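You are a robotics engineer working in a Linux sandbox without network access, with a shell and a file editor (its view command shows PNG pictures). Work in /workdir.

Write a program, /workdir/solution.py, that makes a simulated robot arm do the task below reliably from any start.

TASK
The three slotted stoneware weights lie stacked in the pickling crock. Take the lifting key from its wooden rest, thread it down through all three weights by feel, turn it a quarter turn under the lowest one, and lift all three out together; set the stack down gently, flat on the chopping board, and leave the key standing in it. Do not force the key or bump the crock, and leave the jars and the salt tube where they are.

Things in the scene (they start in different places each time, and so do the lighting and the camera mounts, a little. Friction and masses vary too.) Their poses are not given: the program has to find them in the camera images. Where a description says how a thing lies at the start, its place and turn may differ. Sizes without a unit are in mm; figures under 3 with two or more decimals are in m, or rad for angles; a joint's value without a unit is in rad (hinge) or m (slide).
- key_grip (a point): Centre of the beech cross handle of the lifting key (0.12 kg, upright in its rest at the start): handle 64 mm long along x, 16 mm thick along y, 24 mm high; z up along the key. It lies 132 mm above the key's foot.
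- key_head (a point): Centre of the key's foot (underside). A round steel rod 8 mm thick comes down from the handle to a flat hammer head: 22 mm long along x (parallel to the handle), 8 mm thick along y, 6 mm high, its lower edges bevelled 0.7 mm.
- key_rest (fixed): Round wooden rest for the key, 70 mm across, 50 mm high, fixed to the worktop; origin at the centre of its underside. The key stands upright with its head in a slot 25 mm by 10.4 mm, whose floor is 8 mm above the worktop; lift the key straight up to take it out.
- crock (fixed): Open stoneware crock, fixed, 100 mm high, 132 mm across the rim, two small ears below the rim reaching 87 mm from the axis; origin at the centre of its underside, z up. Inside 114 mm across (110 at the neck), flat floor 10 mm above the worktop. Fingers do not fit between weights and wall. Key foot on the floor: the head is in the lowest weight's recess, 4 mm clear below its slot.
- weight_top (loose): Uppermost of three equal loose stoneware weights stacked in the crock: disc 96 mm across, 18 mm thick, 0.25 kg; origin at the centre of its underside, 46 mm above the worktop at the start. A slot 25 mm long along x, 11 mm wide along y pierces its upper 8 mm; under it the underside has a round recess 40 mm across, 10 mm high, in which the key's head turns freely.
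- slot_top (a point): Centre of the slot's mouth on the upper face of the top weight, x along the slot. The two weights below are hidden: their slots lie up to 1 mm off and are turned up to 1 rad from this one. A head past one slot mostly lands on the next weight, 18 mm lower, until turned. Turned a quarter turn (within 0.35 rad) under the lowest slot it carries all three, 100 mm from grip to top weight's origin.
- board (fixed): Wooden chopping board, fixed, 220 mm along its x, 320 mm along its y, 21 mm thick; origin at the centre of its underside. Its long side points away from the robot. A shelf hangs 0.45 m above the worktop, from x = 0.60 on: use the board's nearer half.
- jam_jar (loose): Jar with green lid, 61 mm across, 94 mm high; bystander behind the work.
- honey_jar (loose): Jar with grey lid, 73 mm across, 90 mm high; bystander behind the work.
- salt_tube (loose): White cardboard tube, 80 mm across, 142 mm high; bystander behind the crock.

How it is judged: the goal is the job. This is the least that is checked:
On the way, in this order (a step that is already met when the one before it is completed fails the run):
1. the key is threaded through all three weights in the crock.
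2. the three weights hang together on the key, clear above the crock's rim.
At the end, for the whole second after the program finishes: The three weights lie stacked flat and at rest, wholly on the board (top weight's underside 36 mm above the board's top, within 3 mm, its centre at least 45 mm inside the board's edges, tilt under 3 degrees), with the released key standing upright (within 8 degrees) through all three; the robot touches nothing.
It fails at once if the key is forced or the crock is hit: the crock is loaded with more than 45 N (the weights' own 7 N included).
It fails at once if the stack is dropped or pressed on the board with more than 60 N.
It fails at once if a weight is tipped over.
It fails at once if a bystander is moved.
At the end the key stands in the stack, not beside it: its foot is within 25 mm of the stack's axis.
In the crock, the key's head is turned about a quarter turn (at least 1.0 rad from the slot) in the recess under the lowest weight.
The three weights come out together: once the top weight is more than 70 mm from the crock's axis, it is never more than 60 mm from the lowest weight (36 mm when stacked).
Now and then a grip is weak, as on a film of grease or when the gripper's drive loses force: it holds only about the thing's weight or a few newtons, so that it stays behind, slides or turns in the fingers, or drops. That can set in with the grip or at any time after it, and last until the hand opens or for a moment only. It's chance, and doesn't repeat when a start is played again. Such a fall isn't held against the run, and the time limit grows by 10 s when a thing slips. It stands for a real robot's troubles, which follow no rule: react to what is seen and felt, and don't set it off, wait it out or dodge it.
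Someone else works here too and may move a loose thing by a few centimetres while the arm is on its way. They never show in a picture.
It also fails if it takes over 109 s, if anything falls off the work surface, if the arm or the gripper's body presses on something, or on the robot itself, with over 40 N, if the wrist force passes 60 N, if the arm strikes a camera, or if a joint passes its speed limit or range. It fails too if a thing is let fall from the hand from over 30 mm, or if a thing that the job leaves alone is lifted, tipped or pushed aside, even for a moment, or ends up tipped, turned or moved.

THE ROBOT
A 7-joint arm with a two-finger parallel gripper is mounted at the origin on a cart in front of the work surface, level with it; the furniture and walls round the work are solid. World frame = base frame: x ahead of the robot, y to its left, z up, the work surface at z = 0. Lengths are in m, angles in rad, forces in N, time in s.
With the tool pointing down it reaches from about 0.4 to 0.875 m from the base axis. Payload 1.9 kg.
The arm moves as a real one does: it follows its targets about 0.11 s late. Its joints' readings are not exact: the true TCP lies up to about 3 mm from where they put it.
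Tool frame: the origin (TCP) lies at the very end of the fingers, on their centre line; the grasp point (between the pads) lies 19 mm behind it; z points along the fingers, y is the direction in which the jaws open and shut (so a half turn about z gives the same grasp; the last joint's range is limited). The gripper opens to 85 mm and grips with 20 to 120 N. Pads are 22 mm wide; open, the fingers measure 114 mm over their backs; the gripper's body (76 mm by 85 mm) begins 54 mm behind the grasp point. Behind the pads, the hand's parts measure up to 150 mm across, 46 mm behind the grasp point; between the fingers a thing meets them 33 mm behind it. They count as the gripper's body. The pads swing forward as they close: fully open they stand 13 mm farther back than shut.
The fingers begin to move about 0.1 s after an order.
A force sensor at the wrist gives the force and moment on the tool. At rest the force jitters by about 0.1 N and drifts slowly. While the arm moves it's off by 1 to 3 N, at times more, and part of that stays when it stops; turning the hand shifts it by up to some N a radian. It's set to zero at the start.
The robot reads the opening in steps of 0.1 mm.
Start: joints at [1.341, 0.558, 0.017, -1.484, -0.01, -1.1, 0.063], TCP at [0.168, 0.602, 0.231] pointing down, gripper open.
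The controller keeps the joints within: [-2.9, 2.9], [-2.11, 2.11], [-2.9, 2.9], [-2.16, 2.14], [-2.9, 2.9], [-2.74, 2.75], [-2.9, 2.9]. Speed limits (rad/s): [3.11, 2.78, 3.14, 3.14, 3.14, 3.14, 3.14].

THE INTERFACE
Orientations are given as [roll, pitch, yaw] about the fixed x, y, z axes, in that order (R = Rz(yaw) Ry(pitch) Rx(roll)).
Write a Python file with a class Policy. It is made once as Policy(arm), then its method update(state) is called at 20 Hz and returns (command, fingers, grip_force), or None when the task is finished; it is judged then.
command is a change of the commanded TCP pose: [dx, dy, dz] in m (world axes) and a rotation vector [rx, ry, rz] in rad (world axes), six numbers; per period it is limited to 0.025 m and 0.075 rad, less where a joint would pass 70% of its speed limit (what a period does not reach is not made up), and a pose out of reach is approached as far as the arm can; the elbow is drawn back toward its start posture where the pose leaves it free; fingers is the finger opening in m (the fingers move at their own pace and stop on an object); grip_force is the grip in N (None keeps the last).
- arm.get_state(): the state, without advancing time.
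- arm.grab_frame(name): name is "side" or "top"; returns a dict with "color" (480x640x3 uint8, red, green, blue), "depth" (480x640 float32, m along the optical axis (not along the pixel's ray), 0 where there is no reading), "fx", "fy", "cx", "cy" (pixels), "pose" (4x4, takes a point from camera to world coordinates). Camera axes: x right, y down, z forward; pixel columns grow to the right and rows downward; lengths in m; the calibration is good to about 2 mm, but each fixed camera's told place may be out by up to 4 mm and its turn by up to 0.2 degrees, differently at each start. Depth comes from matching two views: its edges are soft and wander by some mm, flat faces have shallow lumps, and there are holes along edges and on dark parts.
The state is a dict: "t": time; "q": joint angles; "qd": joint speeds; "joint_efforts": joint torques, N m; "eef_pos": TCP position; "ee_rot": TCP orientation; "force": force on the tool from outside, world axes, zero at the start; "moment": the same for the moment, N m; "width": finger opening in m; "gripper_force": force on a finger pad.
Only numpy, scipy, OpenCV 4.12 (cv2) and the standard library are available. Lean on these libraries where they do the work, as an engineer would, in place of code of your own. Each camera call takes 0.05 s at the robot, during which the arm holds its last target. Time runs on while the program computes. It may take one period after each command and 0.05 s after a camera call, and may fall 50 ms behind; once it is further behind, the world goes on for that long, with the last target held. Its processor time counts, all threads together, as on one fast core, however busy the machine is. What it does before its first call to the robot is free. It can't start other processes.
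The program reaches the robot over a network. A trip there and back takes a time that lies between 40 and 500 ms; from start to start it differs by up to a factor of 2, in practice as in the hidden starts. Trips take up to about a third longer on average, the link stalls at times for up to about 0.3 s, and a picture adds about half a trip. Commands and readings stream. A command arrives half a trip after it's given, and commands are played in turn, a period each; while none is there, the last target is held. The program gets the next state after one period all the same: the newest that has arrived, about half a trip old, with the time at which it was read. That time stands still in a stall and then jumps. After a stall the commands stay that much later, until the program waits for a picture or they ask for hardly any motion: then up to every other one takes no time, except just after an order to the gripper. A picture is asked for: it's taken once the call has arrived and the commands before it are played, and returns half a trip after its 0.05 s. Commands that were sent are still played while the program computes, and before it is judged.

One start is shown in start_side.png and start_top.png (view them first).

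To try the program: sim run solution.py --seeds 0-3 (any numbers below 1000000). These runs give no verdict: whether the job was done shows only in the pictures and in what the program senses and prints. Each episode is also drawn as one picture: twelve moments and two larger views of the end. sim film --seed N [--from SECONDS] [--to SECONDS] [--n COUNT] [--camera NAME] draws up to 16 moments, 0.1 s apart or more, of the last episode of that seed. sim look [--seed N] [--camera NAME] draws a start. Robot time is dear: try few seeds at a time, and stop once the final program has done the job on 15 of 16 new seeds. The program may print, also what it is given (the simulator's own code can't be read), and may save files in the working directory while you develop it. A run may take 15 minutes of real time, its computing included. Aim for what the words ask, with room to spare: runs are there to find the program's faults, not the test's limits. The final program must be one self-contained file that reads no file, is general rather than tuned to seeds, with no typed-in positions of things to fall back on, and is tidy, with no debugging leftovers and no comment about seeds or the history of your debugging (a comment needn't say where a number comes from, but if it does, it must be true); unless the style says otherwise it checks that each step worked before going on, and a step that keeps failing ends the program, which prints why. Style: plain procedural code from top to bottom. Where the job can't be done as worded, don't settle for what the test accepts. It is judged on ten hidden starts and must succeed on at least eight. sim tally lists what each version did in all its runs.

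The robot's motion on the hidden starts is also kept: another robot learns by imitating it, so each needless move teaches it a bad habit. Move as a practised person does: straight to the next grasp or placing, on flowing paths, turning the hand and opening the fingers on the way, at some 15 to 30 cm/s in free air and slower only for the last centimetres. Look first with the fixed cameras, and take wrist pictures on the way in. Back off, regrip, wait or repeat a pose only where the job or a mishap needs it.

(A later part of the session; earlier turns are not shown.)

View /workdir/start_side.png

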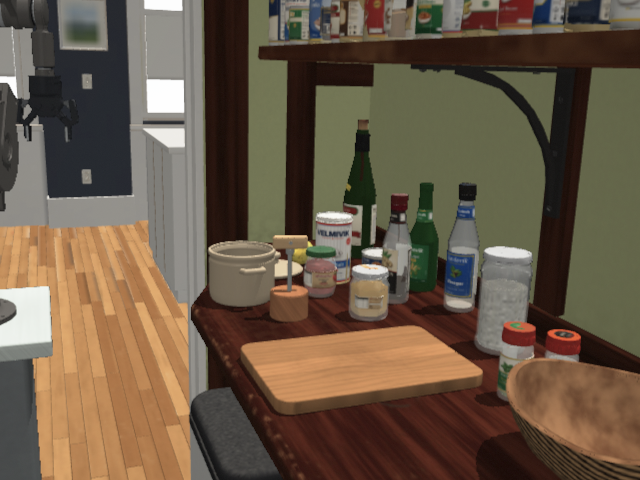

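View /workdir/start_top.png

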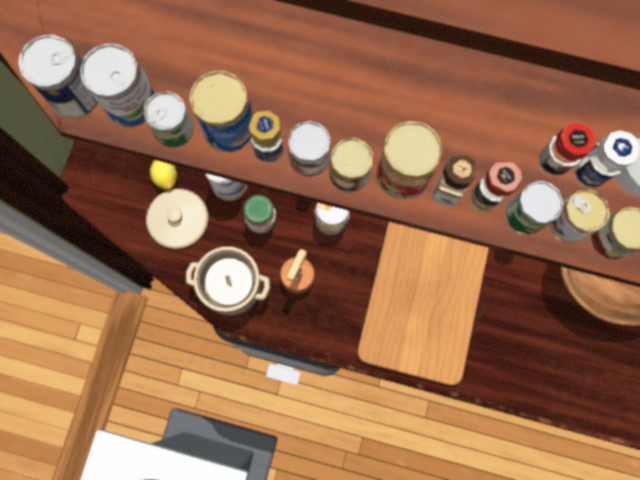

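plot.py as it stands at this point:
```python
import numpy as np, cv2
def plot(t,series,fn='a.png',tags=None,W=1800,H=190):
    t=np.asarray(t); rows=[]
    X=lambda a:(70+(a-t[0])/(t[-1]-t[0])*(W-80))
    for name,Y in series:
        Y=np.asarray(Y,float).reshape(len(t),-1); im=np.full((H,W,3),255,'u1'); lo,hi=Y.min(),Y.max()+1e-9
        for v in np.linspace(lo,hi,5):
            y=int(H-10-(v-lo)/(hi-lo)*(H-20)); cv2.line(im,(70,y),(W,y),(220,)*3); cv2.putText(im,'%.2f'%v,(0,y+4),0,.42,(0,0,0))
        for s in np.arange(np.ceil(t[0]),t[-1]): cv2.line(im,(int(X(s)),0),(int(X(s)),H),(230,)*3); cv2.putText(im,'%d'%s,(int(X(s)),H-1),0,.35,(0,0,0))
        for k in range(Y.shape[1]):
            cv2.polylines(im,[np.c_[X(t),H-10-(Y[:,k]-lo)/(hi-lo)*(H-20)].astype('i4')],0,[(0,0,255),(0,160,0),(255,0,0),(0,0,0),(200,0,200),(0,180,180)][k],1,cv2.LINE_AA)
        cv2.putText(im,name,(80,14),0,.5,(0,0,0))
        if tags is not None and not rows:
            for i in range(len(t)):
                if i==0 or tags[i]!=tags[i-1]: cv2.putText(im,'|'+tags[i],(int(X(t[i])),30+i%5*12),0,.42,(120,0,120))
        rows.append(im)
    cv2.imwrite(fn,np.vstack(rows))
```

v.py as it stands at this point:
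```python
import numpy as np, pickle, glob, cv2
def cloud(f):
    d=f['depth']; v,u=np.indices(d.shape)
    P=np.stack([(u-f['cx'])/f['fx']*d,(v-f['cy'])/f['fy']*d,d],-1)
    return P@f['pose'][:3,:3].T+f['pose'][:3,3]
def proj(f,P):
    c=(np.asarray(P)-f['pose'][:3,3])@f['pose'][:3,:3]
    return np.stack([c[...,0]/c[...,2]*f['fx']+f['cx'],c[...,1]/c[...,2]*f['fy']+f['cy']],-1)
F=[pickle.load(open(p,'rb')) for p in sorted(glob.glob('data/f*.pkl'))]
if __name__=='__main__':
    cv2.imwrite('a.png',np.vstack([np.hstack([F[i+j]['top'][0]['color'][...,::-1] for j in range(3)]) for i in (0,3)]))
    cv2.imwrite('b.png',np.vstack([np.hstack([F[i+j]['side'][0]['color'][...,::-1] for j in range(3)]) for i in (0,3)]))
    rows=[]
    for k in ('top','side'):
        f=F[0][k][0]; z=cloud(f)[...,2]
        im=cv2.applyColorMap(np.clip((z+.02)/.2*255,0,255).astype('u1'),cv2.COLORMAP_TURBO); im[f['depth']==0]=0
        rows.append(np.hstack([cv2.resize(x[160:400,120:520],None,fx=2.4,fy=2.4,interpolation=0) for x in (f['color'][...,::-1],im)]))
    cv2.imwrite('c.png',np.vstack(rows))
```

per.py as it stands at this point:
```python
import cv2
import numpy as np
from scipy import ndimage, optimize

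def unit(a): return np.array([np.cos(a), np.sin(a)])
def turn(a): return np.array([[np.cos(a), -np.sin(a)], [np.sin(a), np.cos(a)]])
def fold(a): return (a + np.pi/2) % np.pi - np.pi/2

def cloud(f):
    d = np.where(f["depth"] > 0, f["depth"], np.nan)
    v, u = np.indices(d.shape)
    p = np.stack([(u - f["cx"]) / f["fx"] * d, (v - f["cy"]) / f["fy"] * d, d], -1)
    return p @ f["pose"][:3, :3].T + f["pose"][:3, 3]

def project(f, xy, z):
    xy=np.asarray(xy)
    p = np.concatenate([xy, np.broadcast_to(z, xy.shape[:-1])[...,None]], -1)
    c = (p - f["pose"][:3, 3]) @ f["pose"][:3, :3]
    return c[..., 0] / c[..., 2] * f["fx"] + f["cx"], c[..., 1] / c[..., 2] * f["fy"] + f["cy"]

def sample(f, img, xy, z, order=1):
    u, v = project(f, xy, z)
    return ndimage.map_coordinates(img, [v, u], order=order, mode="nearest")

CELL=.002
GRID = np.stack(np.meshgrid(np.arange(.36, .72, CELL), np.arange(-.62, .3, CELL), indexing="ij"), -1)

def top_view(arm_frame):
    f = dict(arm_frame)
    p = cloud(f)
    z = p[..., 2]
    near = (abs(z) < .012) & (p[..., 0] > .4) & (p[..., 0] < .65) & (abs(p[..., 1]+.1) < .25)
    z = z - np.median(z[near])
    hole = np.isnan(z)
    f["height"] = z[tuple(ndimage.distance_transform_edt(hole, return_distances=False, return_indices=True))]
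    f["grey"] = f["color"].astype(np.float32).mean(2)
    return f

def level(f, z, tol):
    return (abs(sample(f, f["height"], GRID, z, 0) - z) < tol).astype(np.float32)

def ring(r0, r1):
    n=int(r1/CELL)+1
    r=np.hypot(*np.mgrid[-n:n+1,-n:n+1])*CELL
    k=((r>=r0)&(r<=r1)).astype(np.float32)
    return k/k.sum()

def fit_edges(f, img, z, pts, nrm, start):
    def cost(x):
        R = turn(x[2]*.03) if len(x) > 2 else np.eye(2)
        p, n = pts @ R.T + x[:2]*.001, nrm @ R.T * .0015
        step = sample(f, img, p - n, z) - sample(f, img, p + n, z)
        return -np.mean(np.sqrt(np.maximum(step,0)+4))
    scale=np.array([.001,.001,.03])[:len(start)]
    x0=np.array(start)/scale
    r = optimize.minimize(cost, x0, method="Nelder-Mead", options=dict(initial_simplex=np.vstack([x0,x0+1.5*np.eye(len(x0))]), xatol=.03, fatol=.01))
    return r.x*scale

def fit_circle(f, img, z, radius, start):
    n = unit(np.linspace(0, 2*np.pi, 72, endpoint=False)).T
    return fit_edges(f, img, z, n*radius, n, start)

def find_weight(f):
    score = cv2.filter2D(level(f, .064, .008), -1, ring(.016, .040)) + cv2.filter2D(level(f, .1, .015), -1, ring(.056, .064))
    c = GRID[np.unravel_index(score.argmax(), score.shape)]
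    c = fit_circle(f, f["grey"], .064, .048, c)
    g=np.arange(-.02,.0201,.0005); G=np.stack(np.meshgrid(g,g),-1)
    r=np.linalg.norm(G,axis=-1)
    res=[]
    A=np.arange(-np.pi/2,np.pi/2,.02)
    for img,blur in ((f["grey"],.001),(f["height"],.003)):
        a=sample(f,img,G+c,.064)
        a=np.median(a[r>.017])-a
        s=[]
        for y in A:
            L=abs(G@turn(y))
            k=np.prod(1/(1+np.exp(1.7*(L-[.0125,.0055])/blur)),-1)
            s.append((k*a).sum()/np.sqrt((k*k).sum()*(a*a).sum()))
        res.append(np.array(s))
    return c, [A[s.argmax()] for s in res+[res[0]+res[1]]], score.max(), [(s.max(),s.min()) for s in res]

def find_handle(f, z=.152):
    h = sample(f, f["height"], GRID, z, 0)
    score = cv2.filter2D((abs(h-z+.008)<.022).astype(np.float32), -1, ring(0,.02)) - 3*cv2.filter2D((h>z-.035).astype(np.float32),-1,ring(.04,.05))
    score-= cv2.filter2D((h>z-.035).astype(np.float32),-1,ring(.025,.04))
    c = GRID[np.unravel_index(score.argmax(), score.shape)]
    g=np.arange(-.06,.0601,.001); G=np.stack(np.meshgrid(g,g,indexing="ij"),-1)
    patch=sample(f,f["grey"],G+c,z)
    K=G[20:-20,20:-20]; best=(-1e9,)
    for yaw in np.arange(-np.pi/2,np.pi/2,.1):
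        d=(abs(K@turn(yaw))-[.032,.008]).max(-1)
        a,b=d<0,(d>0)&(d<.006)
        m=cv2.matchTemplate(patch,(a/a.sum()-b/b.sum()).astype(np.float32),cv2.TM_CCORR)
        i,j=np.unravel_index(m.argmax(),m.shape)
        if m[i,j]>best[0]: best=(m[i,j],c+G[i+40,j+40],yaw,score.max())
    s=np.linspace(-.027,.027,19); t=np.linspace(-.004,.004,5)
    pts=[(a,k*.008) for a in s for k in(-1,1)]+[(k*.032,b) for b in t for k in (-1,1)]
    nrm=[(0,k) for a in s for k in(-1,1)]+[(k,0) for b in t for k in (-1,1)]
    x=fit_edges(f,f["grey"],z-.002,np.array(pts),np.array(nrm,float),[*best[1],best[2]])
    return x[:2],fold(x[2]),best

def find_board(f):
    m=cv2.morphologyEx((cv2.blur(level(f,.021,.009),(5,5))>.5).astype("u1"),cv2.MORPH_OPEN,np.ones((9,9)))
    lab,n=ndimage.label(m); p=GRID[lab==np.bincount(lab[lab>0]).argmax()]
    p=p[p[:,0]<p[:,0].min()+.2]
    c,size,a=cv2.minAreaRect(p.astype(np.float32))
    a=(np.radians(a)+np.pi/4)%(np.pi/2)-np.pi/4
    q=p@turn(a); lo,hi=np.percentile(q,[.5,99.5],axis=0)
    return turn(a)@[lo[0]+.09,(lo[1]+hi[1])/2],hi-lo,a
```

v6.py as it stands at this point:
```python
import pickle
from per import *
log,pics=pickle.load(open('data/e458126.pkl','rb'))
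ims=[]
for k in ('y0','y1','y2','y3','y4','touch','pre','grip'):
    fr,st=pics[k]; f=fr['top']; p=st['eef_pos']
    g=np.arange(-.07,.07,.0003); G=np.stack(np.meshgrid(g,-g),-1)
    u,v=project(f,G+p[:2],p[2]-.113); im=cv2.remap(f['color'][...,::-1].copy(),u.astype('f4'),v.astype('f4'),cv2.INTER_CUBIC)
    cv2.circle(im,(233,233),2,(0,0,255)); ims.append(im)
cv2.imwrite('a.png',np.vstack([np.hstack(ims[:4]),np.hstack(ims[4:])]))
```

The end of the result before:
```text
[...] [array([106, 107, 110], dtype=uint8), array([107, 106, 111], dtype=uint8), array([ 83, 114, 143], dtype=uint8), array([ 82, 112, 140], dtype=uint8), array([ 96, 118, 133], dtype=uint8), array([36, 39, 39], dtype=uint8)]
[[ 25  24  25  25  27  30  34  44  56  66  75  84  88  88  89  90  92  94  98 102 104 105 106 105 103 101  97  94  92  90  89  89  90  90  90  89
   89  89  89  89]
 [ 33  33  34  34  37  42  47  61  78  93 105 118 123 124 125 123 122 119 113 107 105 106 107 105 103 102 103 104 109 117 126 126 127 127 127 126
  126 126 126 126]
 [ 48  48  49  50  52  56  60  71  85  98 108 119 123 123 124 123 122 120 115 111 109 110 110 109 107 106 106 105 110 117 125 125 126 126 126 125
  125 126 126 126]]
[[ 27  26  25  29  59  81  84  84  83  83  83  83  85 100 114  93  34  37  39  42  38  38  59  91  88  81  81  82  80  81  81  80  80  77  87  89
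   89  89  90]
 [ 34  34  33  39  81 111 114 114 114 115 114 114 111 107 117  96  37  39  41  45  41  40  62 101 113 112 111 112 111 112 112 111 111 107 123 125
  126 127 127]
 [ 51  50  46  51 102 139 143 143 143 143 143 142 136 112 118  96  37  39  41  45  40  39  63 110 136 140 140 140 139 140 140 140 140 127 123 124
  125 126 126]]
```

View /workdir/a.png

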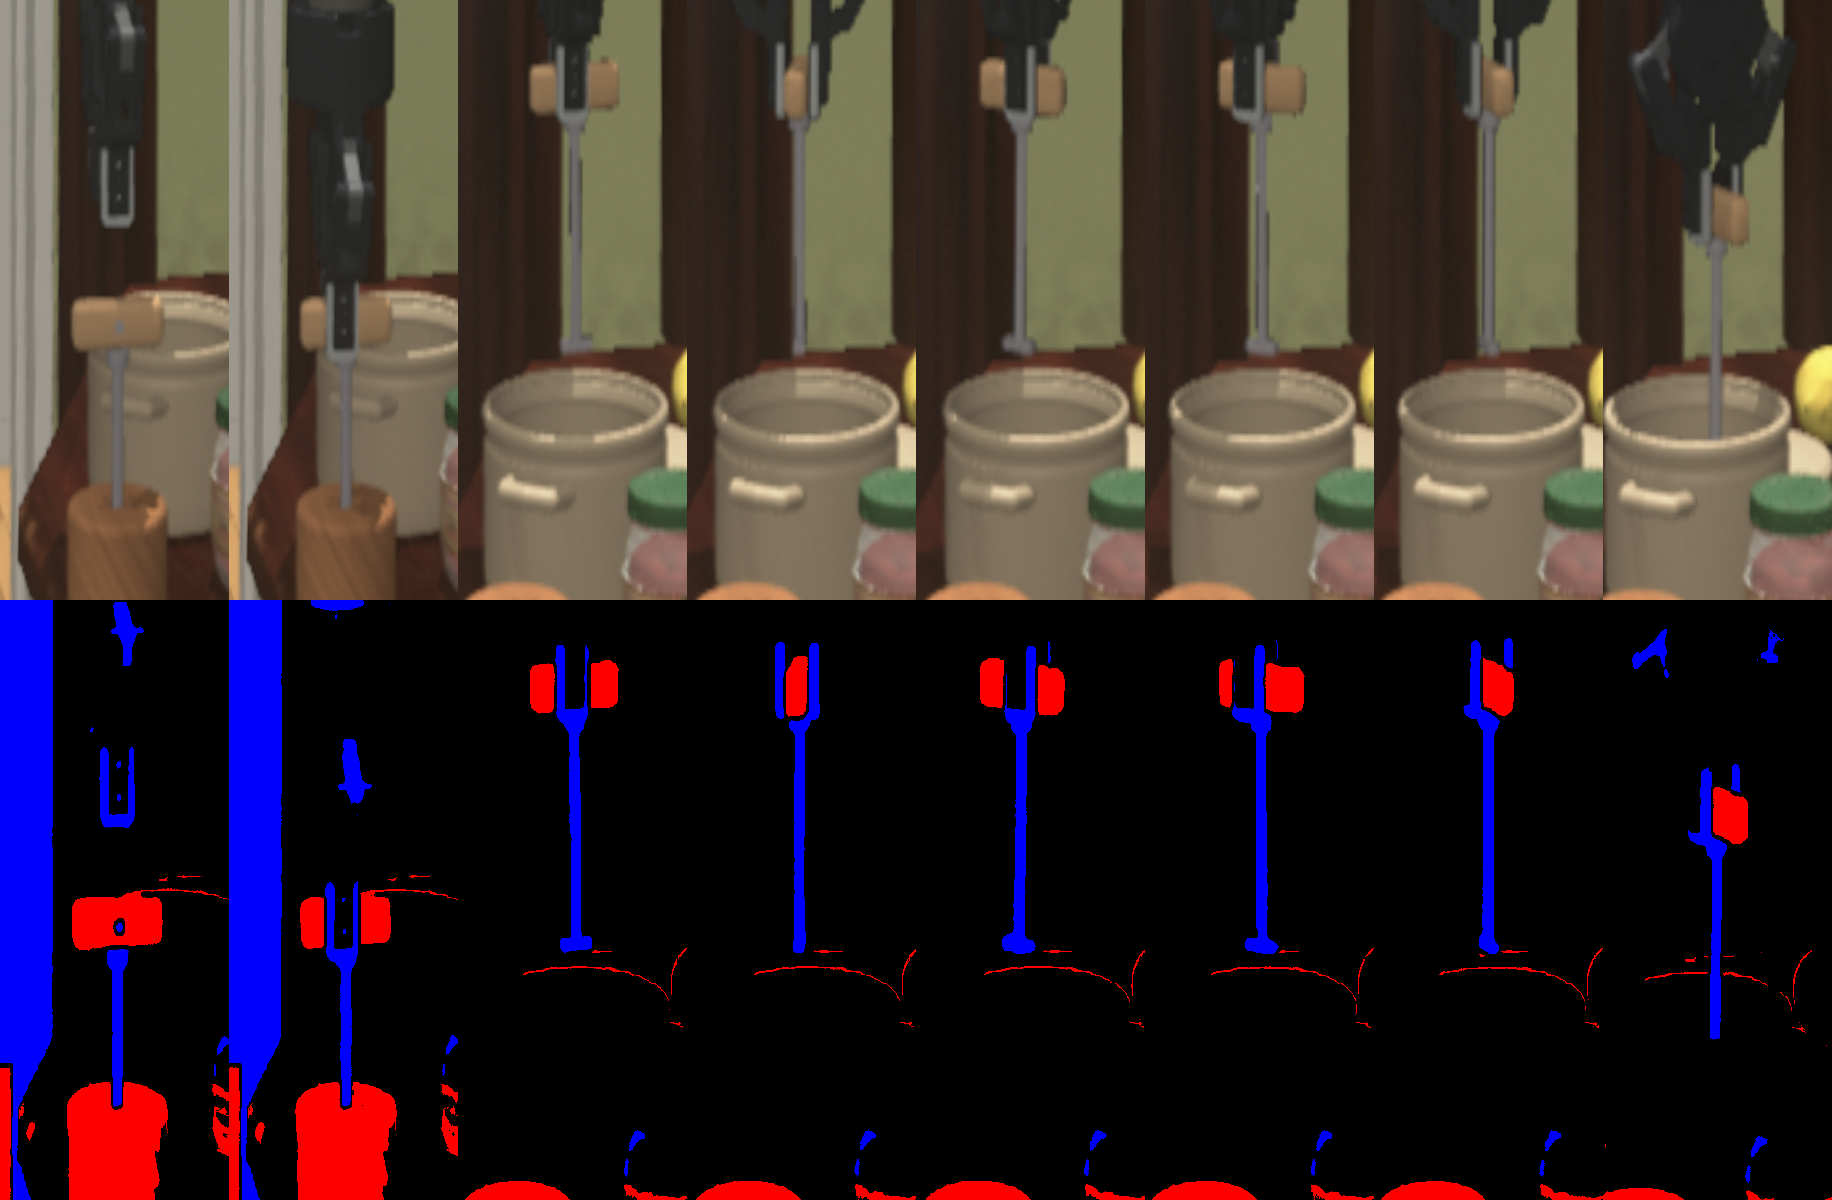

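```bash
cd /workdir; cat > solution.py <<'E'
"""Thread the lifting key through three weights and lift them onto the board.

job() at the bottom reads from top to bottom. Every step that moves the arm is a
generator that yields one command per control period. A pose is
[x, y, z, yaw, pitch] of the working point: the grasp point while the hand is
empty, the key's foot while it holds the key.
"""
from types import SimpleNamespace

import cv2
import numpy as np
from scipy import ndimage, optimize
from scipy.spatial.transform import Rotation

DT = 0.05
MM = 0.001

# The things. FACES are the heights the key's foot can stand on in the crock.
KEY_LENGTH = 0.132
HANDLE_HALF = (0.032, 0.008)
HANDLE_TOP = 0.012
REST_FLOOR, REST_TOP = 0.008, 0.050
FACES = (0.064, 0.046, 0.028, 0.010)
RIM = 0.100
BOARD_TOP = 0.021
CARRY_HEIGHT = 0.120

# The arm. Its wrist housing is a cylinder that sticks out to the hand's left.
GRASP_POINT = np.array([0.0, 0.0, -0.019])
WRIST_ABOVE_GRASP = 0.303
HOUSING_LENGTH, HOUSING_RADIUS = 0.125, 0.038
SHELF_LIMIT = 0.590
YAW_LIMIT = 2.7
SENSOR_TO_FOOT = 0.265
FOOT_STIFFNESS = 3300.0
OPENING = 0.045
LIGHT_GRIP, FIRM_GRIP = 35.0, 100.0

# Feeling for a slot.
PRESS, TOUCH = 8.0, 2.5
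SWEEP_SPEED = 0.55
SEARCH_OFFSETS = MM * np.array([(0, 0), (0, 0), (0, 2.5), (0, -2.5), (2.5, 0), (-2.5, 0), (0, 0), (0, 4.5),
                                (0, -4.5), (2.5, 2.5), (-2.5, 2.5), (-2.5, -2.5), (2.5, -2.5), (0, 0)])

CELL = 0.002
GRID = np.stack(np.meshgrid(np.arange(0.36, 0.72, CELL), np.arange(-0.66, 0.30, CELL), indexing="ij"), -1)


class GiveUp(Exception):
    """The job cannot go on; the message says why."""


# ---------------------------------------------------------------- geometry

def unit(angle):
    return np.array([np.cos(angle), np.sin(angle)])


def turn(angle):
    return np.array([unit(angle), unit(angle + np.pi / 2)]).T


def fold(angle, about=0.0):
    """The direction of a line, given within a quarter turn of `about`."""
    return about + (angle - about + np.pi / 2) % np.pi - np.pi / 2


def hand_rotation(yaw, pitch):
    """Hand pointing down; a positive pitch leans the wrist back along the handle."""
    return Rotation.from_euler("xyz", [np.pi, -pitch, yaw])


def housing_reach(wrist_xy, swivel):
    """How far toward the shelf the wrist housing reaches, with an allowance for the elbow's swivel."""
    angle = swivel - np.arctan2(wrist_xy[1], wrist_xy[0])
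    return wrist_xy[0] + HOUSING_LENGTH * max(np.sin(angle), 0) + HOUSING_RADIUS * np.cos(angle)


def pitch_to_clear_shelf(xy, yaw):
    for pitch in np.arange(0, 0.36, 0.01):
        if housing_reach(xy - WRIST_ABOVE_GRASP * np.sin(pitch) * unit(yaw), 0.14) < SHELF_LIMIT:
            return pitch
    raise GiveUp("the key cannot be reached without touching the shelf")


# ---------------------------------------------------------------- pictures

def sample(frame, image, xy, z, order=1):
    """Values of an image at the world points (xy, z)."""
    points = np.concatenate([xy, np.broadcast_to(z, xy.shape[:-1])[..., None]], -1)
    c = (points - frame["pose"][:3, 3]) @ frame["pose"][:3, :3]
    u = c[..., 0] / c[..., 2] * frame["fx"] + frame["cx"]
    v = c[..., 1] / c[..., 2] * frame["fy"] + frame["cy"]
    return ndimage.map_coordinates(image, [v, u], order=order, mode="nearest")


def maximise(score, start, steps):
    steps = np.asarray(steps, float)
    simplex = np.vstack([np.zeros(len(steps)), 1.5 * np.eye(len(steps))])
    best = optimize.minimize(lambda x: -score(start + x * steps), simplex[0], method="Nelder-Mead",
                             options=dict(initial_simplex=simplex, xatol=0.05, fatol=0.05))
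    return start + best.x * steps


def top_view(frame):
    """Add a grey image and an image of heights above the worktop to a top frame."""
    depth = frame["depth"]
    v, u = np.indices(depth.shape)
    rays = np.stack([(u - frame["cx"]) / frame["fx"], (v - frame["cy"]) / frame["fy"], np.ones(depth.shape)], -1)
    height = depth * (rays @ frame["pose"][2, :3]) + frame["pose"][2, 3]
    nearest = ndimage.distance_transform_edt(depth == 0, return_distances=False, return_indices=True)
    height = height[tuple(nearest)]
    worktop = sample(frame, height, GRID, 0.0, 0)
    height -= np.median(worktop[abs(worktop) < 0.012])
    return dict(frame, height=height, grey=frame["color"].mean(2, dtype=np.float32))


def height_band(view, z, below, above):
    """Map over GRID of where a surface is seen at about the height z."""
    seen = sample(view, view["height"], GRID, z, 0)
    return ((seen > z - below) & (seen < z + above)).astype(np.float32)


def ring_share(mask, inner, outer):
    n = int(outer / CELL) + 1
    radius = np.hypot(*np.mgrid[-n:n + 1, -n:n + 1]) * CELL
    ring = ((radius >= inner) & (radius <= outer)).astype(np.float32)
    return cv2.filter2D(mask, -1, ring / ring.sum())


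def peak(score):
    return np.unravel_index(score.argmax(), score.shape)


def fit_outline(view, z, points, normals, start):
    """Fit [x, y] or [x, y, yaw] of an outline that is dark on the side its normals point to."""
    def contrast(pose):
        rotation = turn(pose[2] if len(pose) > 2 else 0.0)
        p, n = points @ rotation.T + pose[:2], normals @ rotation.T * 1.5 * MM
        step = sample(view, view["grey"], p - n, z) - sample(view, view["grey"], p + n, z)
        return np.sqrt(np.maximum(step, 0) + 4).mean()
    return maximise(contrast, np.array(start), [MM, MM, 0.03][:len(start)])


def circle(radius):
    normals = unit(np.linspace(0, 2 * np.pi, 72, endpoint=False)).T
    return radius * normals, normals


def rectangle(half_x, half_y):
    long, short = np.linspace(-0.85, 0.85, 19), np.linspace(-0.5, 0.5, 5)
    sides = [(s * half_x, k * half_y, 0, k) for k in (-1, 1) for s in long]
    sides += [(k * half_x, s * half_y, k, 0) for k in (-1, 1) for s in short]
    return np.hsplit(np.array(sides), 2)


def patch(half, step):
    ticks = np.arange(-half, half + step / 2, step)
    return np.stack(np.meshgrid(ticks, ticks, indexing="ij"), -1)


def find_crock(view):
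    """Centres of the crock and of the top weight, and the direction of the weight's slot."""
    score = ring_share(height_band(view, FACES[0], 0.008, 0.008), 0.016, 0.040)
    score += ring_share(height_band(view, RIM, 0.015, 0.015), 0.056, 0.064)
    if score.max() < 1.1:
        raise GiveUp("no crock with weights is seen")
    weight = fit_outline(view, FACES[0], *circle(0.048), GRID[peak(score)])
    outer, normals = circle(0.066)
    crock = fit_outline(view, RIM - 0.003, np.vstack([outer, 0.055 * normals]), np.vstack([normals, -normals]), weight)

    around = patch(0.020, 0.0007)
    yaws = np.arange(-np.pi / 2, np.pi / 2, 0.03)
    match = np.zeros(len(yaws))
    for image, blur, trust in ((view["grey"], MM, 2.0), (view["height"], 3 * MM, 1.0)):
        seen = sample(view, image, weight + around, FACES[0])
        hollow = np.median(seen) - seen
        for i, yaw in enumerate(yaws):
            slot = np.prod(1 / (1 + np.exp(1.7 * (abs(around @ turn(yaw)) - [0.0125, 0.0055]) / blur)), -1)
            match[i] += trust * (slot * hollow).sum() / (np.linalg.norm(slot) * np.linalg.norm(hollow) + 1e-9)
    return crock, weight, yaws[match.argmax()]


def find_handle(view, z):
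    """Centre and direction of a free-standing handle whose top is at about the height z, or None."""
    tall = height_band(view, z, 0.035, np.inf)
    score = ring_share(height_band(view, z, 0.030, 0.014), 0, 0.020)
    score -= ring_share(tall, 0.025, 0.040) + 3 * ring_share(tall, 0.040, 0.050)
    rough = GRID[peak(score)]
    grey = sample(view, view["grey"], rough + patch(0.060, MM), z)
    around, shifts = patch(0.040, MM), patch(0.020, MM)
    best, start = 0.0, None
    for yaw in np.arange(-np.pi / 2, np.pi / 2, 0.1):
        outside = (abs(around @ turn(yaw)) - HANDLE_HALF).max(-1)
        bar, border = outside < 0, (outside > 0) & (outside < 0.006)
        match = cv2.matchTemplate(grey, np.float32(bar / bar.sum() - border / border.sum()), cv2.TM_CCORR)
        if match.max() > best:
            best, start = match.max(), [*(rough + shifts[peak(match)]), yaw]
    if score.max() < 0.12 or best < 20:
        return None
    x, y, yaw = fit_outline(view, z - 2 * MM, *rectangle(*HANDLE_HALF), start)
    return np.array([x, y]), fold(yaw)


def find_board(view):
    """The board's near left corner and the direction of its long side."""
    flat = cv2.blur(height_band(view, BOARD_TOP, 0.010, 0.010), (5, 5)) > 0.5
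    labels, _ = ndimage.label(ndimage.binary_opening(flat, np.ones((9, 9))))
    points = GRID[labels == np.bincount(labels.ravel(), labels.ravel() > 0).argmax()]
    if not 0.03 < len(points) * CELL ** 2 < 0.09:
        raise GiveUp("no chopping board is seen")
    points = points[points[:, 0] < points[:, 0].min() + 0.2]
    yaw = (np.radians(cv2.minAreaRect(np.float32(points))[2]) + np.pi / 4) % (np.pi / 2) - np.pi / 4
    low, high = np.percentile(points @ turn(yaw), [0.5, 99.5], axis=0)
    corner = turn(yaw) @ [low[0], (low[1] + high[1]) / 2 + 0.110]
    along = np.linspace(0.03, 0.19, 17)
    edges = [(0, -s, -1, 0) for s in along] + [(s, 0, 0, 1) for s in along] + [(s, -0.220, 0, -1) for s in along]
    x, y, yaw = fit_outline(view, BOARD_TOP, *np.hsplit(np.array(edges), 2), [*corner, yaw])
    return np.array([x, y]), yaw


def across_view(camera_xy, xy):
    """The horizontal direction that runs to the right in the side picture at xy."""
    dx, dy = xy - camera_xy
    return np.arctan2(-dx, dy)


def elevation(frame, xy, half_width, bottom, top):
    """The side picture laid on the upright plane through xy: its s and z ticks and its colours."""
    s, z = np.arange(-half_width, half_width + MM / 4, MM / 2), np.arange(bottom, top, MM / 2)
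    ground = xy + s[:, None] * unit(across_view(frame["pose"][:2, 3], xy))
    points = np.broadcast_to(ground, (len(z), len(s), 2))
    colour = [sample(frame, np.float32(frame["color"][..., k]), points, z[:, None]) for k in range(3)]
    return s, z, np.dstack(colour)


def see_crock(frame, xy):
    """How far to the right of xy, and how much too high, the side picture shows the crock."""
    s, z, colour = elevation(frame, xy, 0.085, 0.0, 0.140)
    sideways, upward = (np.sqrt(np.linalg.norm(ndimage.gaussian_gradient_magnitude(colour, (1.5, 1.5, 0), axes=None)
                                               if False else ndimage.gaussian_filter(colour, (1.5, 1.5, 0), order), axis=2) + 0.5)
                        for order in ((0, 1, 0), (1, 0, 0)))
    shifts = np.arange(-0.016, 0.016, MM / 5)
    wall = sideways[(z > 0.025) & (z < 0.100)].mean(0)
    right = shifts[(np.interp(shifts - 0.0645, s, wall) + np.interp(shifts + 0.0645, s, wall)).argmax()]

    slope = (frame["pose"][2, 3] - RIM) / np.linalg.norm(xy - frame["pose"][:2, 3])
    arc = np.linspace(-1.0, 1.0, 41)
    columns = np.broadcast_to((right + 0.064 * np.sin(arc) - s[0]) * 2 / MM, (len(shifts), len(arc)))
    rows = (RIM + shifts[:, None] + 0.061 * slope * np.cos(arc) - z[0]) * 2 / MM
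    darker_above = -ndimage.gaussian_filter(colour.mean(2), 1.5, (1, 0))
    return right, shifts[ndimage.map_coordinates(darker_above, [rows, columns], order=1).mean(1).argmax()]


def see_handle_height(frame, xy, guess):
    """Height at which the side picture shows the handle's centre near xy, or None."""
    _, z, colour = elevation(frame, xy, 0.040, guess - 0.045, guess + 0.045)
    hue, saturation, value = cv2.split(cv2.cvtColor(colour / 255, cv2.COLOR_RGB2HSV))
    wood = (hue > 18) & (hue < 42) & (saturation > 0.35) & (saturation < 0.62) & (value > 0.3)
    wood = ndimage.binary_opening(wood, np.ones((24, 8)))
    return np.median(z[np.nonzero(wood)[0]]) if wood.any() else None


def see_rod(frame, xy, bottom, top):
    """Offset to the right of xy of the rod at the height `bottom`, and its slope, or None."""
    s, z, colour = elevation(frame, xy, 0.050, bottom, top)
    steel = colour[..., 2] - 0.7 * colour[..., 1]
    ridge = -ndimage.gaussian_filter(steel, (3, 7), (0, 2)) * 100
    rows = np.arange(0, len(z), 4)

    def strength(line):
        columns = (line[0] + line[1] * (z[rows] - bottom) - s[0]) * 2 / MM
        return ndimage.map_coordinates(ridge, [rows, columns], order=1).mean()
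    lines = [np.array([a, b]) for a in np.arange(-0.036, 0.037, 0.003) for b in np.arange(-0.28, 0.29, 0.04)]
    line = maximise(strength, max(lines, key=strength), [MM, 0.01])
    return line if strength(line) > 8 else None


def see_finger(frame, xy, tcp_height):
    """Offset to the right of xy of the near finger: a dark strip framed by its pale pad."""
    s, _, colour = elevation(frame, xy, 0.030, tcp_height + 0.008, tcp_height + 0.026)
    rise = ndimage.gaussian_filter1d(colour[..., 2].mean(0), 1.5, order=1)
    shifts = np.arange(-0.016, 0.016, MM / 10)
    left, right = -np.interp(shifts - 0.007, s, rise), np.interp(shifts + 0.007, s, rise)
    return shifts[(np.sqrt(np.maximum(left, 0) * np.maximum(right, 0))).argmax()]


# ---------------------------------------------------------------- moving and feeling

def where(r):
    """Measured position of the working point."""
    return r.state["eef_pos"] + Rotation.from_euler("xyz", r.state["ee_rot"]).apply(r.point)


def push(r):
    """Upward force on the key since the last tare."""
    return r.state["force"][2] - r.tare


def set_point(r, point, lean=0.0):
    """Steer another point of the tool frame, for a key leaning in the hand; the hand stays put."""
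    r.pose[:3] += r.rotation.apply(point - r.point)
    r.pose[4] += lean - r.lean
    r.point, r.lean = np.array(point), lean


def step(r, pose):
    r.pose = np.array(pose, float)
    rotation = hand_rotation(r.pose[3], r.pose[4] - r.lean)
    shift = r.pose[:3] - rotation.apply(r.point) - r.tcp
    spin = (rotation * r.rotation.inv()).as_rotvec()
    shift *= min(1.0, 0.024 / (np.linalg.norm(shift) + 1e-12))
    spin *= min(1.0, 0.072 / (np.linalg.norm(spin) + 1e-12))
    r.tcp, r.rotation = r.tcp + shift, Rotation.from_rotvec(spin) * r.rotation
    yield np.r_[shift, spin], r.fingers, r.grip


def hold(r, seconds):
    for _ in range(round(seconds / DT)):
        yield from step(r, r.pose)


def settle(r, tolerance=1.5 * MM):
    """Wait until the arm is seen to have arrived."""
    for _ in range(24):
        if np.linalg.norm(where(r) - r.pose[:3]) < tolerance and abs(r.state["qd"]).max() < 0.15:
            return
        yield from step(r, r.pose)


def glide(r, *legs, blend=0.5, watch=None):
    """Pass through (pose, speed) legs with rounded corners; stop and return False if watch() is true."""
    poses, times = [r.pose], [0.0]
    for pose, speed in legs:
        change = np.array(pose) - poses[-1]
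        poses.append(np.array(pose, float))
        times.append(times[-1] + max(np.linalg.norm(change[:3]) / speed, abs(change[3]) / 1.3, DT))
    window = np.hanning(2 * round(blend / DT / 2) + 3)[1:-1]
    ticks = np.arange(-(len(window) // 2) + 1, np.ceil(times[-1] / DT) + len(window) // 2 + 1) * DT
    path = np.array([np.interp(ticks, times, column) for column in np.transpose(poses)]).T
    for pose in ndimage.convolve1d(path, window / window.sum(), axis=0, mode="nearest"):
        if watch and watch():
            return False
        yield from step(r, pose)
    return True


def shelf_gap(r):
    """Room left between the wrist housing and the shelf, from the joint angles."""
    q = r.state["q"]
    axis = (Rotation.from_euler("ZYZ", q[:3]) * Rotation.from_euler("YZ", [-q[3], q[4]])).apply([0, 1, 0])
    wrist = r.state["eef_pos"] + Rotation.from_euler("xyz", r.state["ee_rot"]).apply(GRASP_POINT - [0, 0, WRIST_ABOVE_GRASP])
    return 0.600 - wrist[0] - HOUSING_LENGTH * max(axis[0], 0) - HOUSING_RADIUS * np.sqrt(1 - axis[0] ** 2)


def turn_rate(r, rate):
    """Clockwise turns swing the elbow and with it the housing toward the shelf: ease off when it is near."""
    return rate * np.clip((shelf_gap(r) - 0.004) / 0.008, 0.25, 1.0) if rate < 0 else rate


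def empty_hand(r):
    return r.state["width"] < 0.012


def close_on_handle(r, foot_height):
    """Grip the handle of an upright key standing at foot_height; True if it is held."""
    r.fingers = 0.0
    for _ in range(30):
        yield from step(r, r.pose)
        if r.state["width"] < 0.018 and r.state["gripper_force"] > 1 or empty_hand(r):
            break
    yield from hold(r, 0.25)
    set_point(r, GRASP_POINT + [0, 0, where(r)[2] - foot_height])
    return 0.013 < r.state["width"] < 0.020


def let_go(r):
    r.grip = 20.0
    yield from hold(r, 0.1)
    for r.fingers in np.r_[np.linspace(0.016, 0.021, 5), np.linspace(0.026, OPENING, 4)]:
        yield from step(r, r.pose)
    yield from hold(r, 0.1)
    set_point(r, GRASP_POINT)


# ---------------------------------------------------------------- the steps of the job

def take_key(r, handle, yaw):
    """Grip the key and draw it out of its rest; return how far across the handle the rest was felt."""
    pitch = pitch_to_clear_shelf(handle, yaw)
    height = REST_FLOOR + KEY_LENGTH
    r.fingers, r.grip = OPENING, LIGHT_GRIP
    legs = [([*handle, height + 0.075, yaw, pitch], 0.28), ([*handle, height + 0.020, yaw, pitch], 0.15),
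            ([*handle, height, yaw, pitch], 0.07)]
    if r.pose[1] > 0.3:
        legs.insert(0, ([0.43, 0.16, 0.245, yaw + 0.4 * (r.pose[3] - yaw), pitch], 0.28))
    yield from glide(r, *legs, blend=0.7)
    yield from settle(r, 2 * MM)
    r.tare, moment = r.state["force"][2], r.state["moment"].copy()
    if not (yield from close_on_handle(r, REST_FLOOR)):
        return None

    across = unit(yaw + np.pi / 2)

    def side_force():
        mx, my, _ = r.state["moment"] - moment
        return np.array([-my, mx]) @ across / SENSOR_TO_FOOT

    def foot_across():
        return (where(r)[:2] - handle) @ across

    for _ in range(3):
        if abs(side_force()) < 6:
            break
        give = np.clip(side_force() / FOOT_STIFFNESS, -4 * MM, 4 * MM)
        yield from glide(r, (r.pose + np.r_[give * across, 0, 0, 0], 0.02), blend=0.2)
        yield from hold(r, 0.45)

    # A pitched hand draws back as it rises, so that the key swivels into line with it in the light grip.
    felt = []

    def feel():
        if REST_FLOOR + 0.003 < where(r)[2] - r.point[2] * (1 - np.cos(pitch)) < REST_TOP - 0.006:
            felt.append((foot_across(), side_force()))
    foot = handle + across * ((r.pose[:2] - handle) @ across + side_force() / FOOT_STIFFNESS)
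    foot -= unit(yaw) * min(1.5 * MM, pitch * KEY_LENGTH)
    start = r.pose.copy()
    yield from glide(r, (start + [0, 0, 0.005, 0, 0], 0.03), ([*foot, 0.036, yaw, pitch], 0.05),
                     ([*foot, 0.060, yaw, pitch], 0.07), blend=0.3, watch=feel)
    r.grip = FIRM_GRIP
    for _ in range(4):
        feel()
        yield from step(r, r.pose + [0, 0, 0.003, 0, 0])

    position, force = np.transpose(felt)
    centres = np.arange(-0.012, 0.012, MM / 10)
    gap = centres[:, None] - position
    expected = FOOT_STIFFNESS * (gap - np.clip(gap, -1.2 * MM, 1.2 * MM))
    misfit = abs(expected - force).mean(1)
    return centres[misfit < misfit.min() + 0.1].mean()


def aim_at_slot(r, scene, felt):
    """Carry the key over the crock and line it up in a side picture; return the slot's position."""
    yaw = across_view(scene.side_camera, scene.weight)
    rise = r.pose.copy()
    rise[2] = CARRY_HEIGHT
    across = unit(r.pose[3] + np.pi / 2)
    over = scene.weight + felt * across
    if not (yield from glide(r, (rise, 0.15), ([*over, CARRY_HEIGHT, yaw, 0], 0.2), watch=lambda: empty_hand(r))):
        return None
    yield from settle(r)
    frame = r.arm.grab_frame("side")
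    r.state = r.arm.get_state()
    r.tare = r.state["force"][2]
    foot, tcp = where(r), r.state["eef_pos"]
    crock, r.side_error = see_crock(frame, scene.crock)
    handle = see_handle_height(frame, foot[:2], foot[2] + KEY_LENGTH)
    rod = see_rod(frame, foot[:2], foot[2] + 0.010, foot[2] + 0.090)
    if handle is None or rod is None:
        return None
    finger = see_finger(frame, tcp[:2], tcp[2] + r.side_error)
    print("side", np.round(1000 * np.array([crock, r.side_error, handle - r.side_error - foot[2] - KEY_LENGTH, rod[0], finger, felt]), 1), round(rod[1], 3))

    right, away = unit(yaw), unit(yaw + np.pi / 2)
    error = finger - crock
    slot = scene.weight - error * right + away * (felt + error * right @ across) / (away @ across)
    sunk = foot[2] + KEY_LENGTH - (handle - r.side_error)
    set_point(r, r.point + [rod[0] - 0.010 * rod[1] - finger, 0, sunk if abs(sunk) > 4 * MM else 0], lean=-rod[1])
    return slot


def feel_through(r, level, centre, span, search_yaw):
    """Lower the key through the slot in FACES[level], turning it under a light press while it is blocked.

    Returns where the head went in.
    """
    face = FACES[level] + r.face_error
    ends = sorted(span, key=lambda end: -abs(end - r.pose[3]))
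    passes, rate, eased, blocked = 0, 0.0, 0.0, 0
    entry, trim = None, np.zeros(2)
    while where(r)[2] > face - 0.009:
        now, force, pose = where(r), push(r), r.pose.copy()
        if empty_hand(r):
            return None
        if now[2] > face - 1.2 * MM or entry is None:
            entry = now[:2]
        blocked = 3 if force > TOUCH else blocked - 1
        if force > TOUCH and abs(now[2] - face) < 3 * MM and not r.touched:
            r.face_error, face, r.touched = now[2] - FACES[level], now[2], True
        pose[2] += press_step(r, near=abs(now[2] - face) < 1.2 * MM or abs(pose[2] - face) < 1.5 * MM)

        goal = ends[passes % 2]
        if blocked > 0:
            eased += DT
            rate = np.sign(goal - pose[3]) * np.interp(eased, [0.7, 1.1], [0.12, SWEEP_SPEED])
            if abs(goal - pose[3]) < SWEEP_SPEED * DT:
                passes, eased = passes + 1, 0.0
                if passes == len(SEARCH_OFFSETS):
                    raise GiveUp("the key finds no way through weight %d" % (level + 1))
                ends[(passes + 1) % 2] += 0.06 * np.sign(rate)
                ends = list(np.clip(ends, -YAW_LIMIT, YAW_LIMIT))
        else:
            rate, eased = 0.0, min(eased, 0.6)
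        pose[3] += turn_rate(r, rate) * DT

        target = centre + turn(search_yaw) @ SEARCH_OFFSETS[passes]
        trim = np.clip(trim + 0.06 * (target - now[:2]), -5 * MM, 5 * MM) if abs(rate) > 0.3 else 0.8 * trim
        pose[:2] += np.clip(target + trim - pose[:2], -0.5 * MM, 0.5 * MM)
        yield from step(r, pose)
    print("through", level, round(r.state["t"], 1), "passes", passes, np.round((entry - centre) * 1000, 1), round(r.pose[3], 2), round(r.face_error * 1000, 1))
    return entry if passes > 1 else (entry + centre) / 2


def press_step(r, near):
    """Change of height for one period: down while the key is free, else toward a light press."""
    force = push(r)
    if force > TOUCH:
        return 0.016 * MM * (force - PRESS) + 0.03 * MM * max(force - 2 * PRESS, 0)
    ahead = where(r)[2] - r.pose[2]
    return -DT * (0.004 if near or ahead > 0.006 else 0.016)


def lower_onto(r, face):
    """Lower the key until its foot meets something at about the height `face`; True if it does."""
    while push(r) < TOUCH + 1:
        if where(r)[2] < face - 0.004 or empty_hand(r):
            return False
        yield from step(r, r.pose + [0, 0, press_step(r, near=r.pose[2] < face + 1.5 * MM), 0, 0])
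    return where(r)[2] < face + 0.004


def job(r):
    view = top_view(r.arm.grab_frame("top"))
    scene = SimpleNamespace(side_camera=r.arm.grab_frame("side")["pose"][:2, 3])
    scene.crock, scene.weight, slot_yaw = find_crock(view)
    corner, board_yaw = find_board(view)
    handle = find_handle(view, REST_FLOOR + KEY_LENGTH + HANDLE_TOP)
    print(scene, slot_yaw, handle, corner, board_yaw)
    felt = yield from take_key(r, *handle)
    centre = yield from aim_at_slot(r, scene, felt)
    error = centre - scene.weight
    print("error", error * 1000)
    search_yaw = r.pose[3]
    yield from glide(r, ([*centre, FACES[0] + 0.015, slot_yaw, 0], 0.08), ([*centre, FACES[0] + 0.004, slot_yaw, 0], 0.02), blend=0.3)
    for level in range(3):
        reach = 1.15 if level else 0.25
        centre = yield from feel_through(r, level, centre, np.clip([slot_yaw + reach, slot_yaw - reach], -YAW_LIMIT, YAW_LIMIT), search_yaw)
        if level == 0:
            slot_yaw = r.pose[3]
    print((yield from lower_onto(r, FACES[3] + r.face_error)))
    floor = where(r)[2]
    yaw = r.pose[3] + (np.pi / 2 if r.pose[3] < 0.45 else -np.pi / 2)
    yield from glide(r, ([*centre, floor + 0.002, r.pose[3], 0], 0.02), ([*centre, floor + 0.002, yaw, 0], 0.02))
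    middle = scene.crock + error
    spot = corner + error + turn(board_yaw) @ [0.060, -0.070]
    yield from glide(r, ([*centre, floor + 0.010, yaw, 0], 0.02), ([*middle, floor + 0.030, yaw, 0], 0.05), ([*middle, CARRY_HEIGHT + 0.012, yaw, 0], 0.10),
                     ([*spot, CARRY_HEIGHT + 0.005, yaw, 0], 0.2), ([*spot, BOARD_TOP + 0.035, yaw, 0], 0.15), ([*spot, BOARD_TOP + 0.008, yaw, 0], 0.025))
    print((yield from lower_onto(r, BOARD_TOP + r.face_error)))
    yield from let_go(r)
    yield from glide(r, (r.pose + [0, 0, 0.06, 0, 0], 0.12))
    yield from settle(r)
    r.arm.grab_frame("side")


class Policy:
    def __init__(self, arm):
        state = arm.get_state()
        rotation = Rotation.from_euler("xyz", state["ee_rot"])
        pose = np.r_[state["eef_pos"] + rotation.apply(GRASP_POINT), state["ee_rot"][2], 0.0]
        self.robot = SimpleNamespace(arm=arm, state=state, tcp=np.array(state["eef_pos"]), rotation=rotation, pose=pose,
                                     point=GRASP_POINT, lean=0.0, fingers=OPENING, grip=LIGHT_GRIP, tare=0.0,
                                     face_error=0.0, touched=False, side_error=0.0)
        self.steps = job(self.robot)

    def update(self, state):
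        self.robot.state = state
        try:
            return next(self.steps, None)
        except GiveUp as reason:
            print("Stopped:", reason)
            return None
E
python3 - <<'E'
s=open('/workdir/solution.py').read()
a=s.index("    sideways, upward = "); b=s.index("    shifts = np.arange(-0.016, 0.016, MM / 5)")
s=s[:a]+"    sideways = np.sqrt(np.linalg.norm(ndimage.gaussian_filter(colour, (1.5, 1.5, 0), (0, 1, 0)), axis=2) + 0.5)\n"+s[b:]
open('/workdir/solution.py','w').write(s)
E
cat > harness.txt <<'E'

import pickle as _p, time as _t, traceback as _tb
_Base = Policy
class _Arm:
    def __init__(s, arm): s.a=arm; s.pics=[]
    def get_state(s): return s.a.get_state()
    def grab_frame(s, n):
        f=s.a.grab_frame(n); s.pics.append((n,f,s.a.get_state())); return f
class Policy(_Base):
    def __init__(s, arm):
        s.A=_Arm(arm); _Base.__init__(s, s.A); s.log=[]; s.fn='/workdir/data/r%d.pkl'%(_t.time()*1000%1e8); print(s.fn)
        s.fh=open(s.fn,'wb'); s.np=0
    def update(s, st):
        try: out=_Base.update(s, st)
        except Exception: print(_tb.format_exc()); out=None
        r=s.robot; g=s.steps; names=[]
        while g is not None and hasattr(g,'gi_code'): names.append(g.gi_code.co_name); g=g.gi_yieldfrom
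        names=[n for n in names[1:] if n!='step']
        _p.dump(('s','.'.join(n[:7] for n in names[-2:]),dict(st),r.pose.copy(),where(r),r.tare,shelf_gap(r)),s.fh)
        for x in s.A.pics[s.np:]: _p.dump(('p',)+x,s.fh)
        s.np=len(s.A.pics); s.fh.flush()
        return out
E
cat > go.sh <<'E'
cd /workdir; cat solution.py harness.txt $2 > dev.py; sim run dev.py --seeds $1
E
cat > show.py <<'E'
import pickle,sys,glob,os
from plot import *
def load(fn):
    L=[];P=[];f=open(fn,'rb')
    while 1:
        try: x=pickle.load(f)
        except Exception: break
        (L if x[0]=='s' else P).append(x[1:])
    return L,P
if __name__=='__main__':
    fn=glob.glob('data/r*%s*'%sys.argv[1])[0]; L,P=load(fn); t0,t1=map(float,sys.argv[2:4]) if len(sys.argv)>2 else (0,200)
    L=[l for l in L if t0<=l[1]['t']<=t1]
    g=lambda k:np.array([l[1][k] for l in L]); t=g('t'); c=np.array([l[2] for l in L]); w=np.array([l[3] for l in L]); tare=np.array([l[4] for l in L])
    m=np.median(w[:,:2],0); M=g('moment')
    plot(t,[('z cmd,meas',np.c_[c[:,2],w[:,2]]*1000),('Fz',g('force')[:,2]-tare),('Fxy from M',np.c_[-M[:,1],M[:,0]]/.265),('x y meas, cmd',np.clip(np.c_[w[:,:2]-m,c[:,:2]-m]*1000,-7,7)),('z lead',np.clip((w[:,2]-c[:,2])*1000,-4,8)),('yaw',np.c_[c[:,3],g('ee_rot')[:,2]]),('width,gf,gap',np.c_[g('width')*1000,g('gripper_force'),np.clip([l[5]*1000 for l in L],-20,60)])],tags=[l[0] for l in L],fn=sys.argv[4] if len(sys.argv)>4 else 'a.png',H=170)
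E
cat > t1.py <<'E'
from solution import *
import pickle,time
from v import F
np.set_printoptions(precision=4,suppress=True,linewidth=170)
for fr in F:
  for k in (0,1):
    t=time.time(); v=top_view(fr['top'][k]); c=find_crock(v); h=find_handle(v,.152); b=find_board(v); t=time.time()-t
    print(c[0],(c[1]-c[0])*1000,round(c[2],2),h[0],round(h[1],2),b[0],round(b[1],3),np.array(see_crock(fr['side'][k],c[0]))*1000,round(t,2))
log,pics=pickle.load(open('data/e458126.pkl','rb'))
c=find_crock(top_view(pics['start'][0]['top']))
for k in ('grip','y0','y1','y2','y3','y4','touch'):
    fr,st=pics[k]; f=fr['side']; p=st['eef_pos']; t=time.time(); cr=see_crock(f,c[0])
    print(k,np.array(cr)*1000,see_handle_height(f,p[:2],p[2]+.019)-p[2]-cr[1],see_rod(f,p[:2],p[2]-.105,p[2]-.025),see_finger(f,p[:2],p[2]+cr[1]),time.time()-t)
E
python3 t1.py
```

```text
[ 0.4876 -0.0508] [-2.118 -0.714] -0.37 [ 0.5668 -0.1534] -0.21 [ 0.4154 -0.2302] 0.036 [ 2.  -3.2] 0.27
[ 0.4876 -0.0509] [-2.1078 -0.729 ] -0.34 [ 0.5667 -0.1534] -0.22 [ 0.4156 -0.2297] 0.032 [ 2.  -3.2] 0.25
[ 0.4956 -0.0438] [1.4995 0.5711] -1.21 [ 0.4506 -0.1851] -0.31 [ 0.412  -0.2816] 0.022 [-3.4  3.6] 0.25
[ 0.4957 -0.0439] [1.4256 0.6892] -1.18 [ 0.4507 -0.185 ] -0.3 [ 0.4122 -0.2816] 0.021 [-3.4  3.8] 0.26
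[ 0.5072 -0.0467] [2.2552 1.3826] -0.22 [ 0.5363 -0.2412] -0.14 [ 0.4131 -0.3109] 0.055 [-3.4 -1. ] 0.26
[ 0.5072 -0.0467] [2.2777 1.4329] -0.16 [ 0.5363 -0.2411] -0.15 [ 0.4128 -0.3111] 0.057 [-3.4 -1. ] 0.25
[ 0.4988 -0.0089] [-1.0588 -0.0054] 0.5 [ 0.5443 -0.1454] -0.1 [ 0.4244 -0.2811] -0.025 [ 6.6 -3. ] 0.24
[ 0.4987 -0.0086] [-1.0201 -0.2989] 0.53 [ 0.5444 -0.1454] -0.1 [ 0.4243 -0.281 ] -0.024 [ 7. -3.] 0.24
[ 0.5092 -0.021 ] [-2.2996  0.8175] -0.91 [ 0.4788 -0.2015] -0.74 [ 0.4101 -0.2766] 0.046 [-3.6  3.2] 0.25
[ 0.509 -0.021] [-2.1796  0.8902] -0.97 [ 0.4786 -0.2015] -0.74 [ 0.4102 -0.2766] 0.046 [-3.6  3.2] 0.25
[ 0.5124 -0.0604] [1.2646 0.7086] -1.24 [ 0.4404 -0.194 ] -0.06 [ 0.4131 -0.2897] 0.051 [3.4 0.2] 0.25
[ 0.5124 -0.0603] [1.3419 0.6018] -1.21 [ 0.4403 -0.1939] -0.06 [ 0.4132 -0.2897] 0.051 [3.4 0.2] 0.26
grip [3.4 0.2] 0.015800000000000113 [0.0015 0.0001] -9.71445146547012e-17 0.09039497375488281
y0 [ 3.4 -0. ] 0.016250000000000195 [ 0.0025 -0.0138] 0.0014999999999998938 0.08233046531677246
y1 [ 3.6 -0. ] 0.015000000000000138 [-0.0015 -0.0009] 0.009999999999999842 0.08148479461669922
y2 [ 3.6 -0. ] 0.016000000000000167 [-0.008   0.0171] -0.009900000000000037 0.08392524719238281
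y3 [ 3.4 -0.2] 0.015700000000000165 [ 0.0016 -0.0087] -0.010500000000000034 0.08079266548156738
y4 [ 3.4 -0. ] 0.015000000000000166 [-0.0005  0.0074] -0.0008000000000000923 0.07964897155761719
touch [ 3.4 -0.2] 0.012700000000000107 [-0.0021  0.0155] 0.0024999999999998877 0.08183717727661133
```

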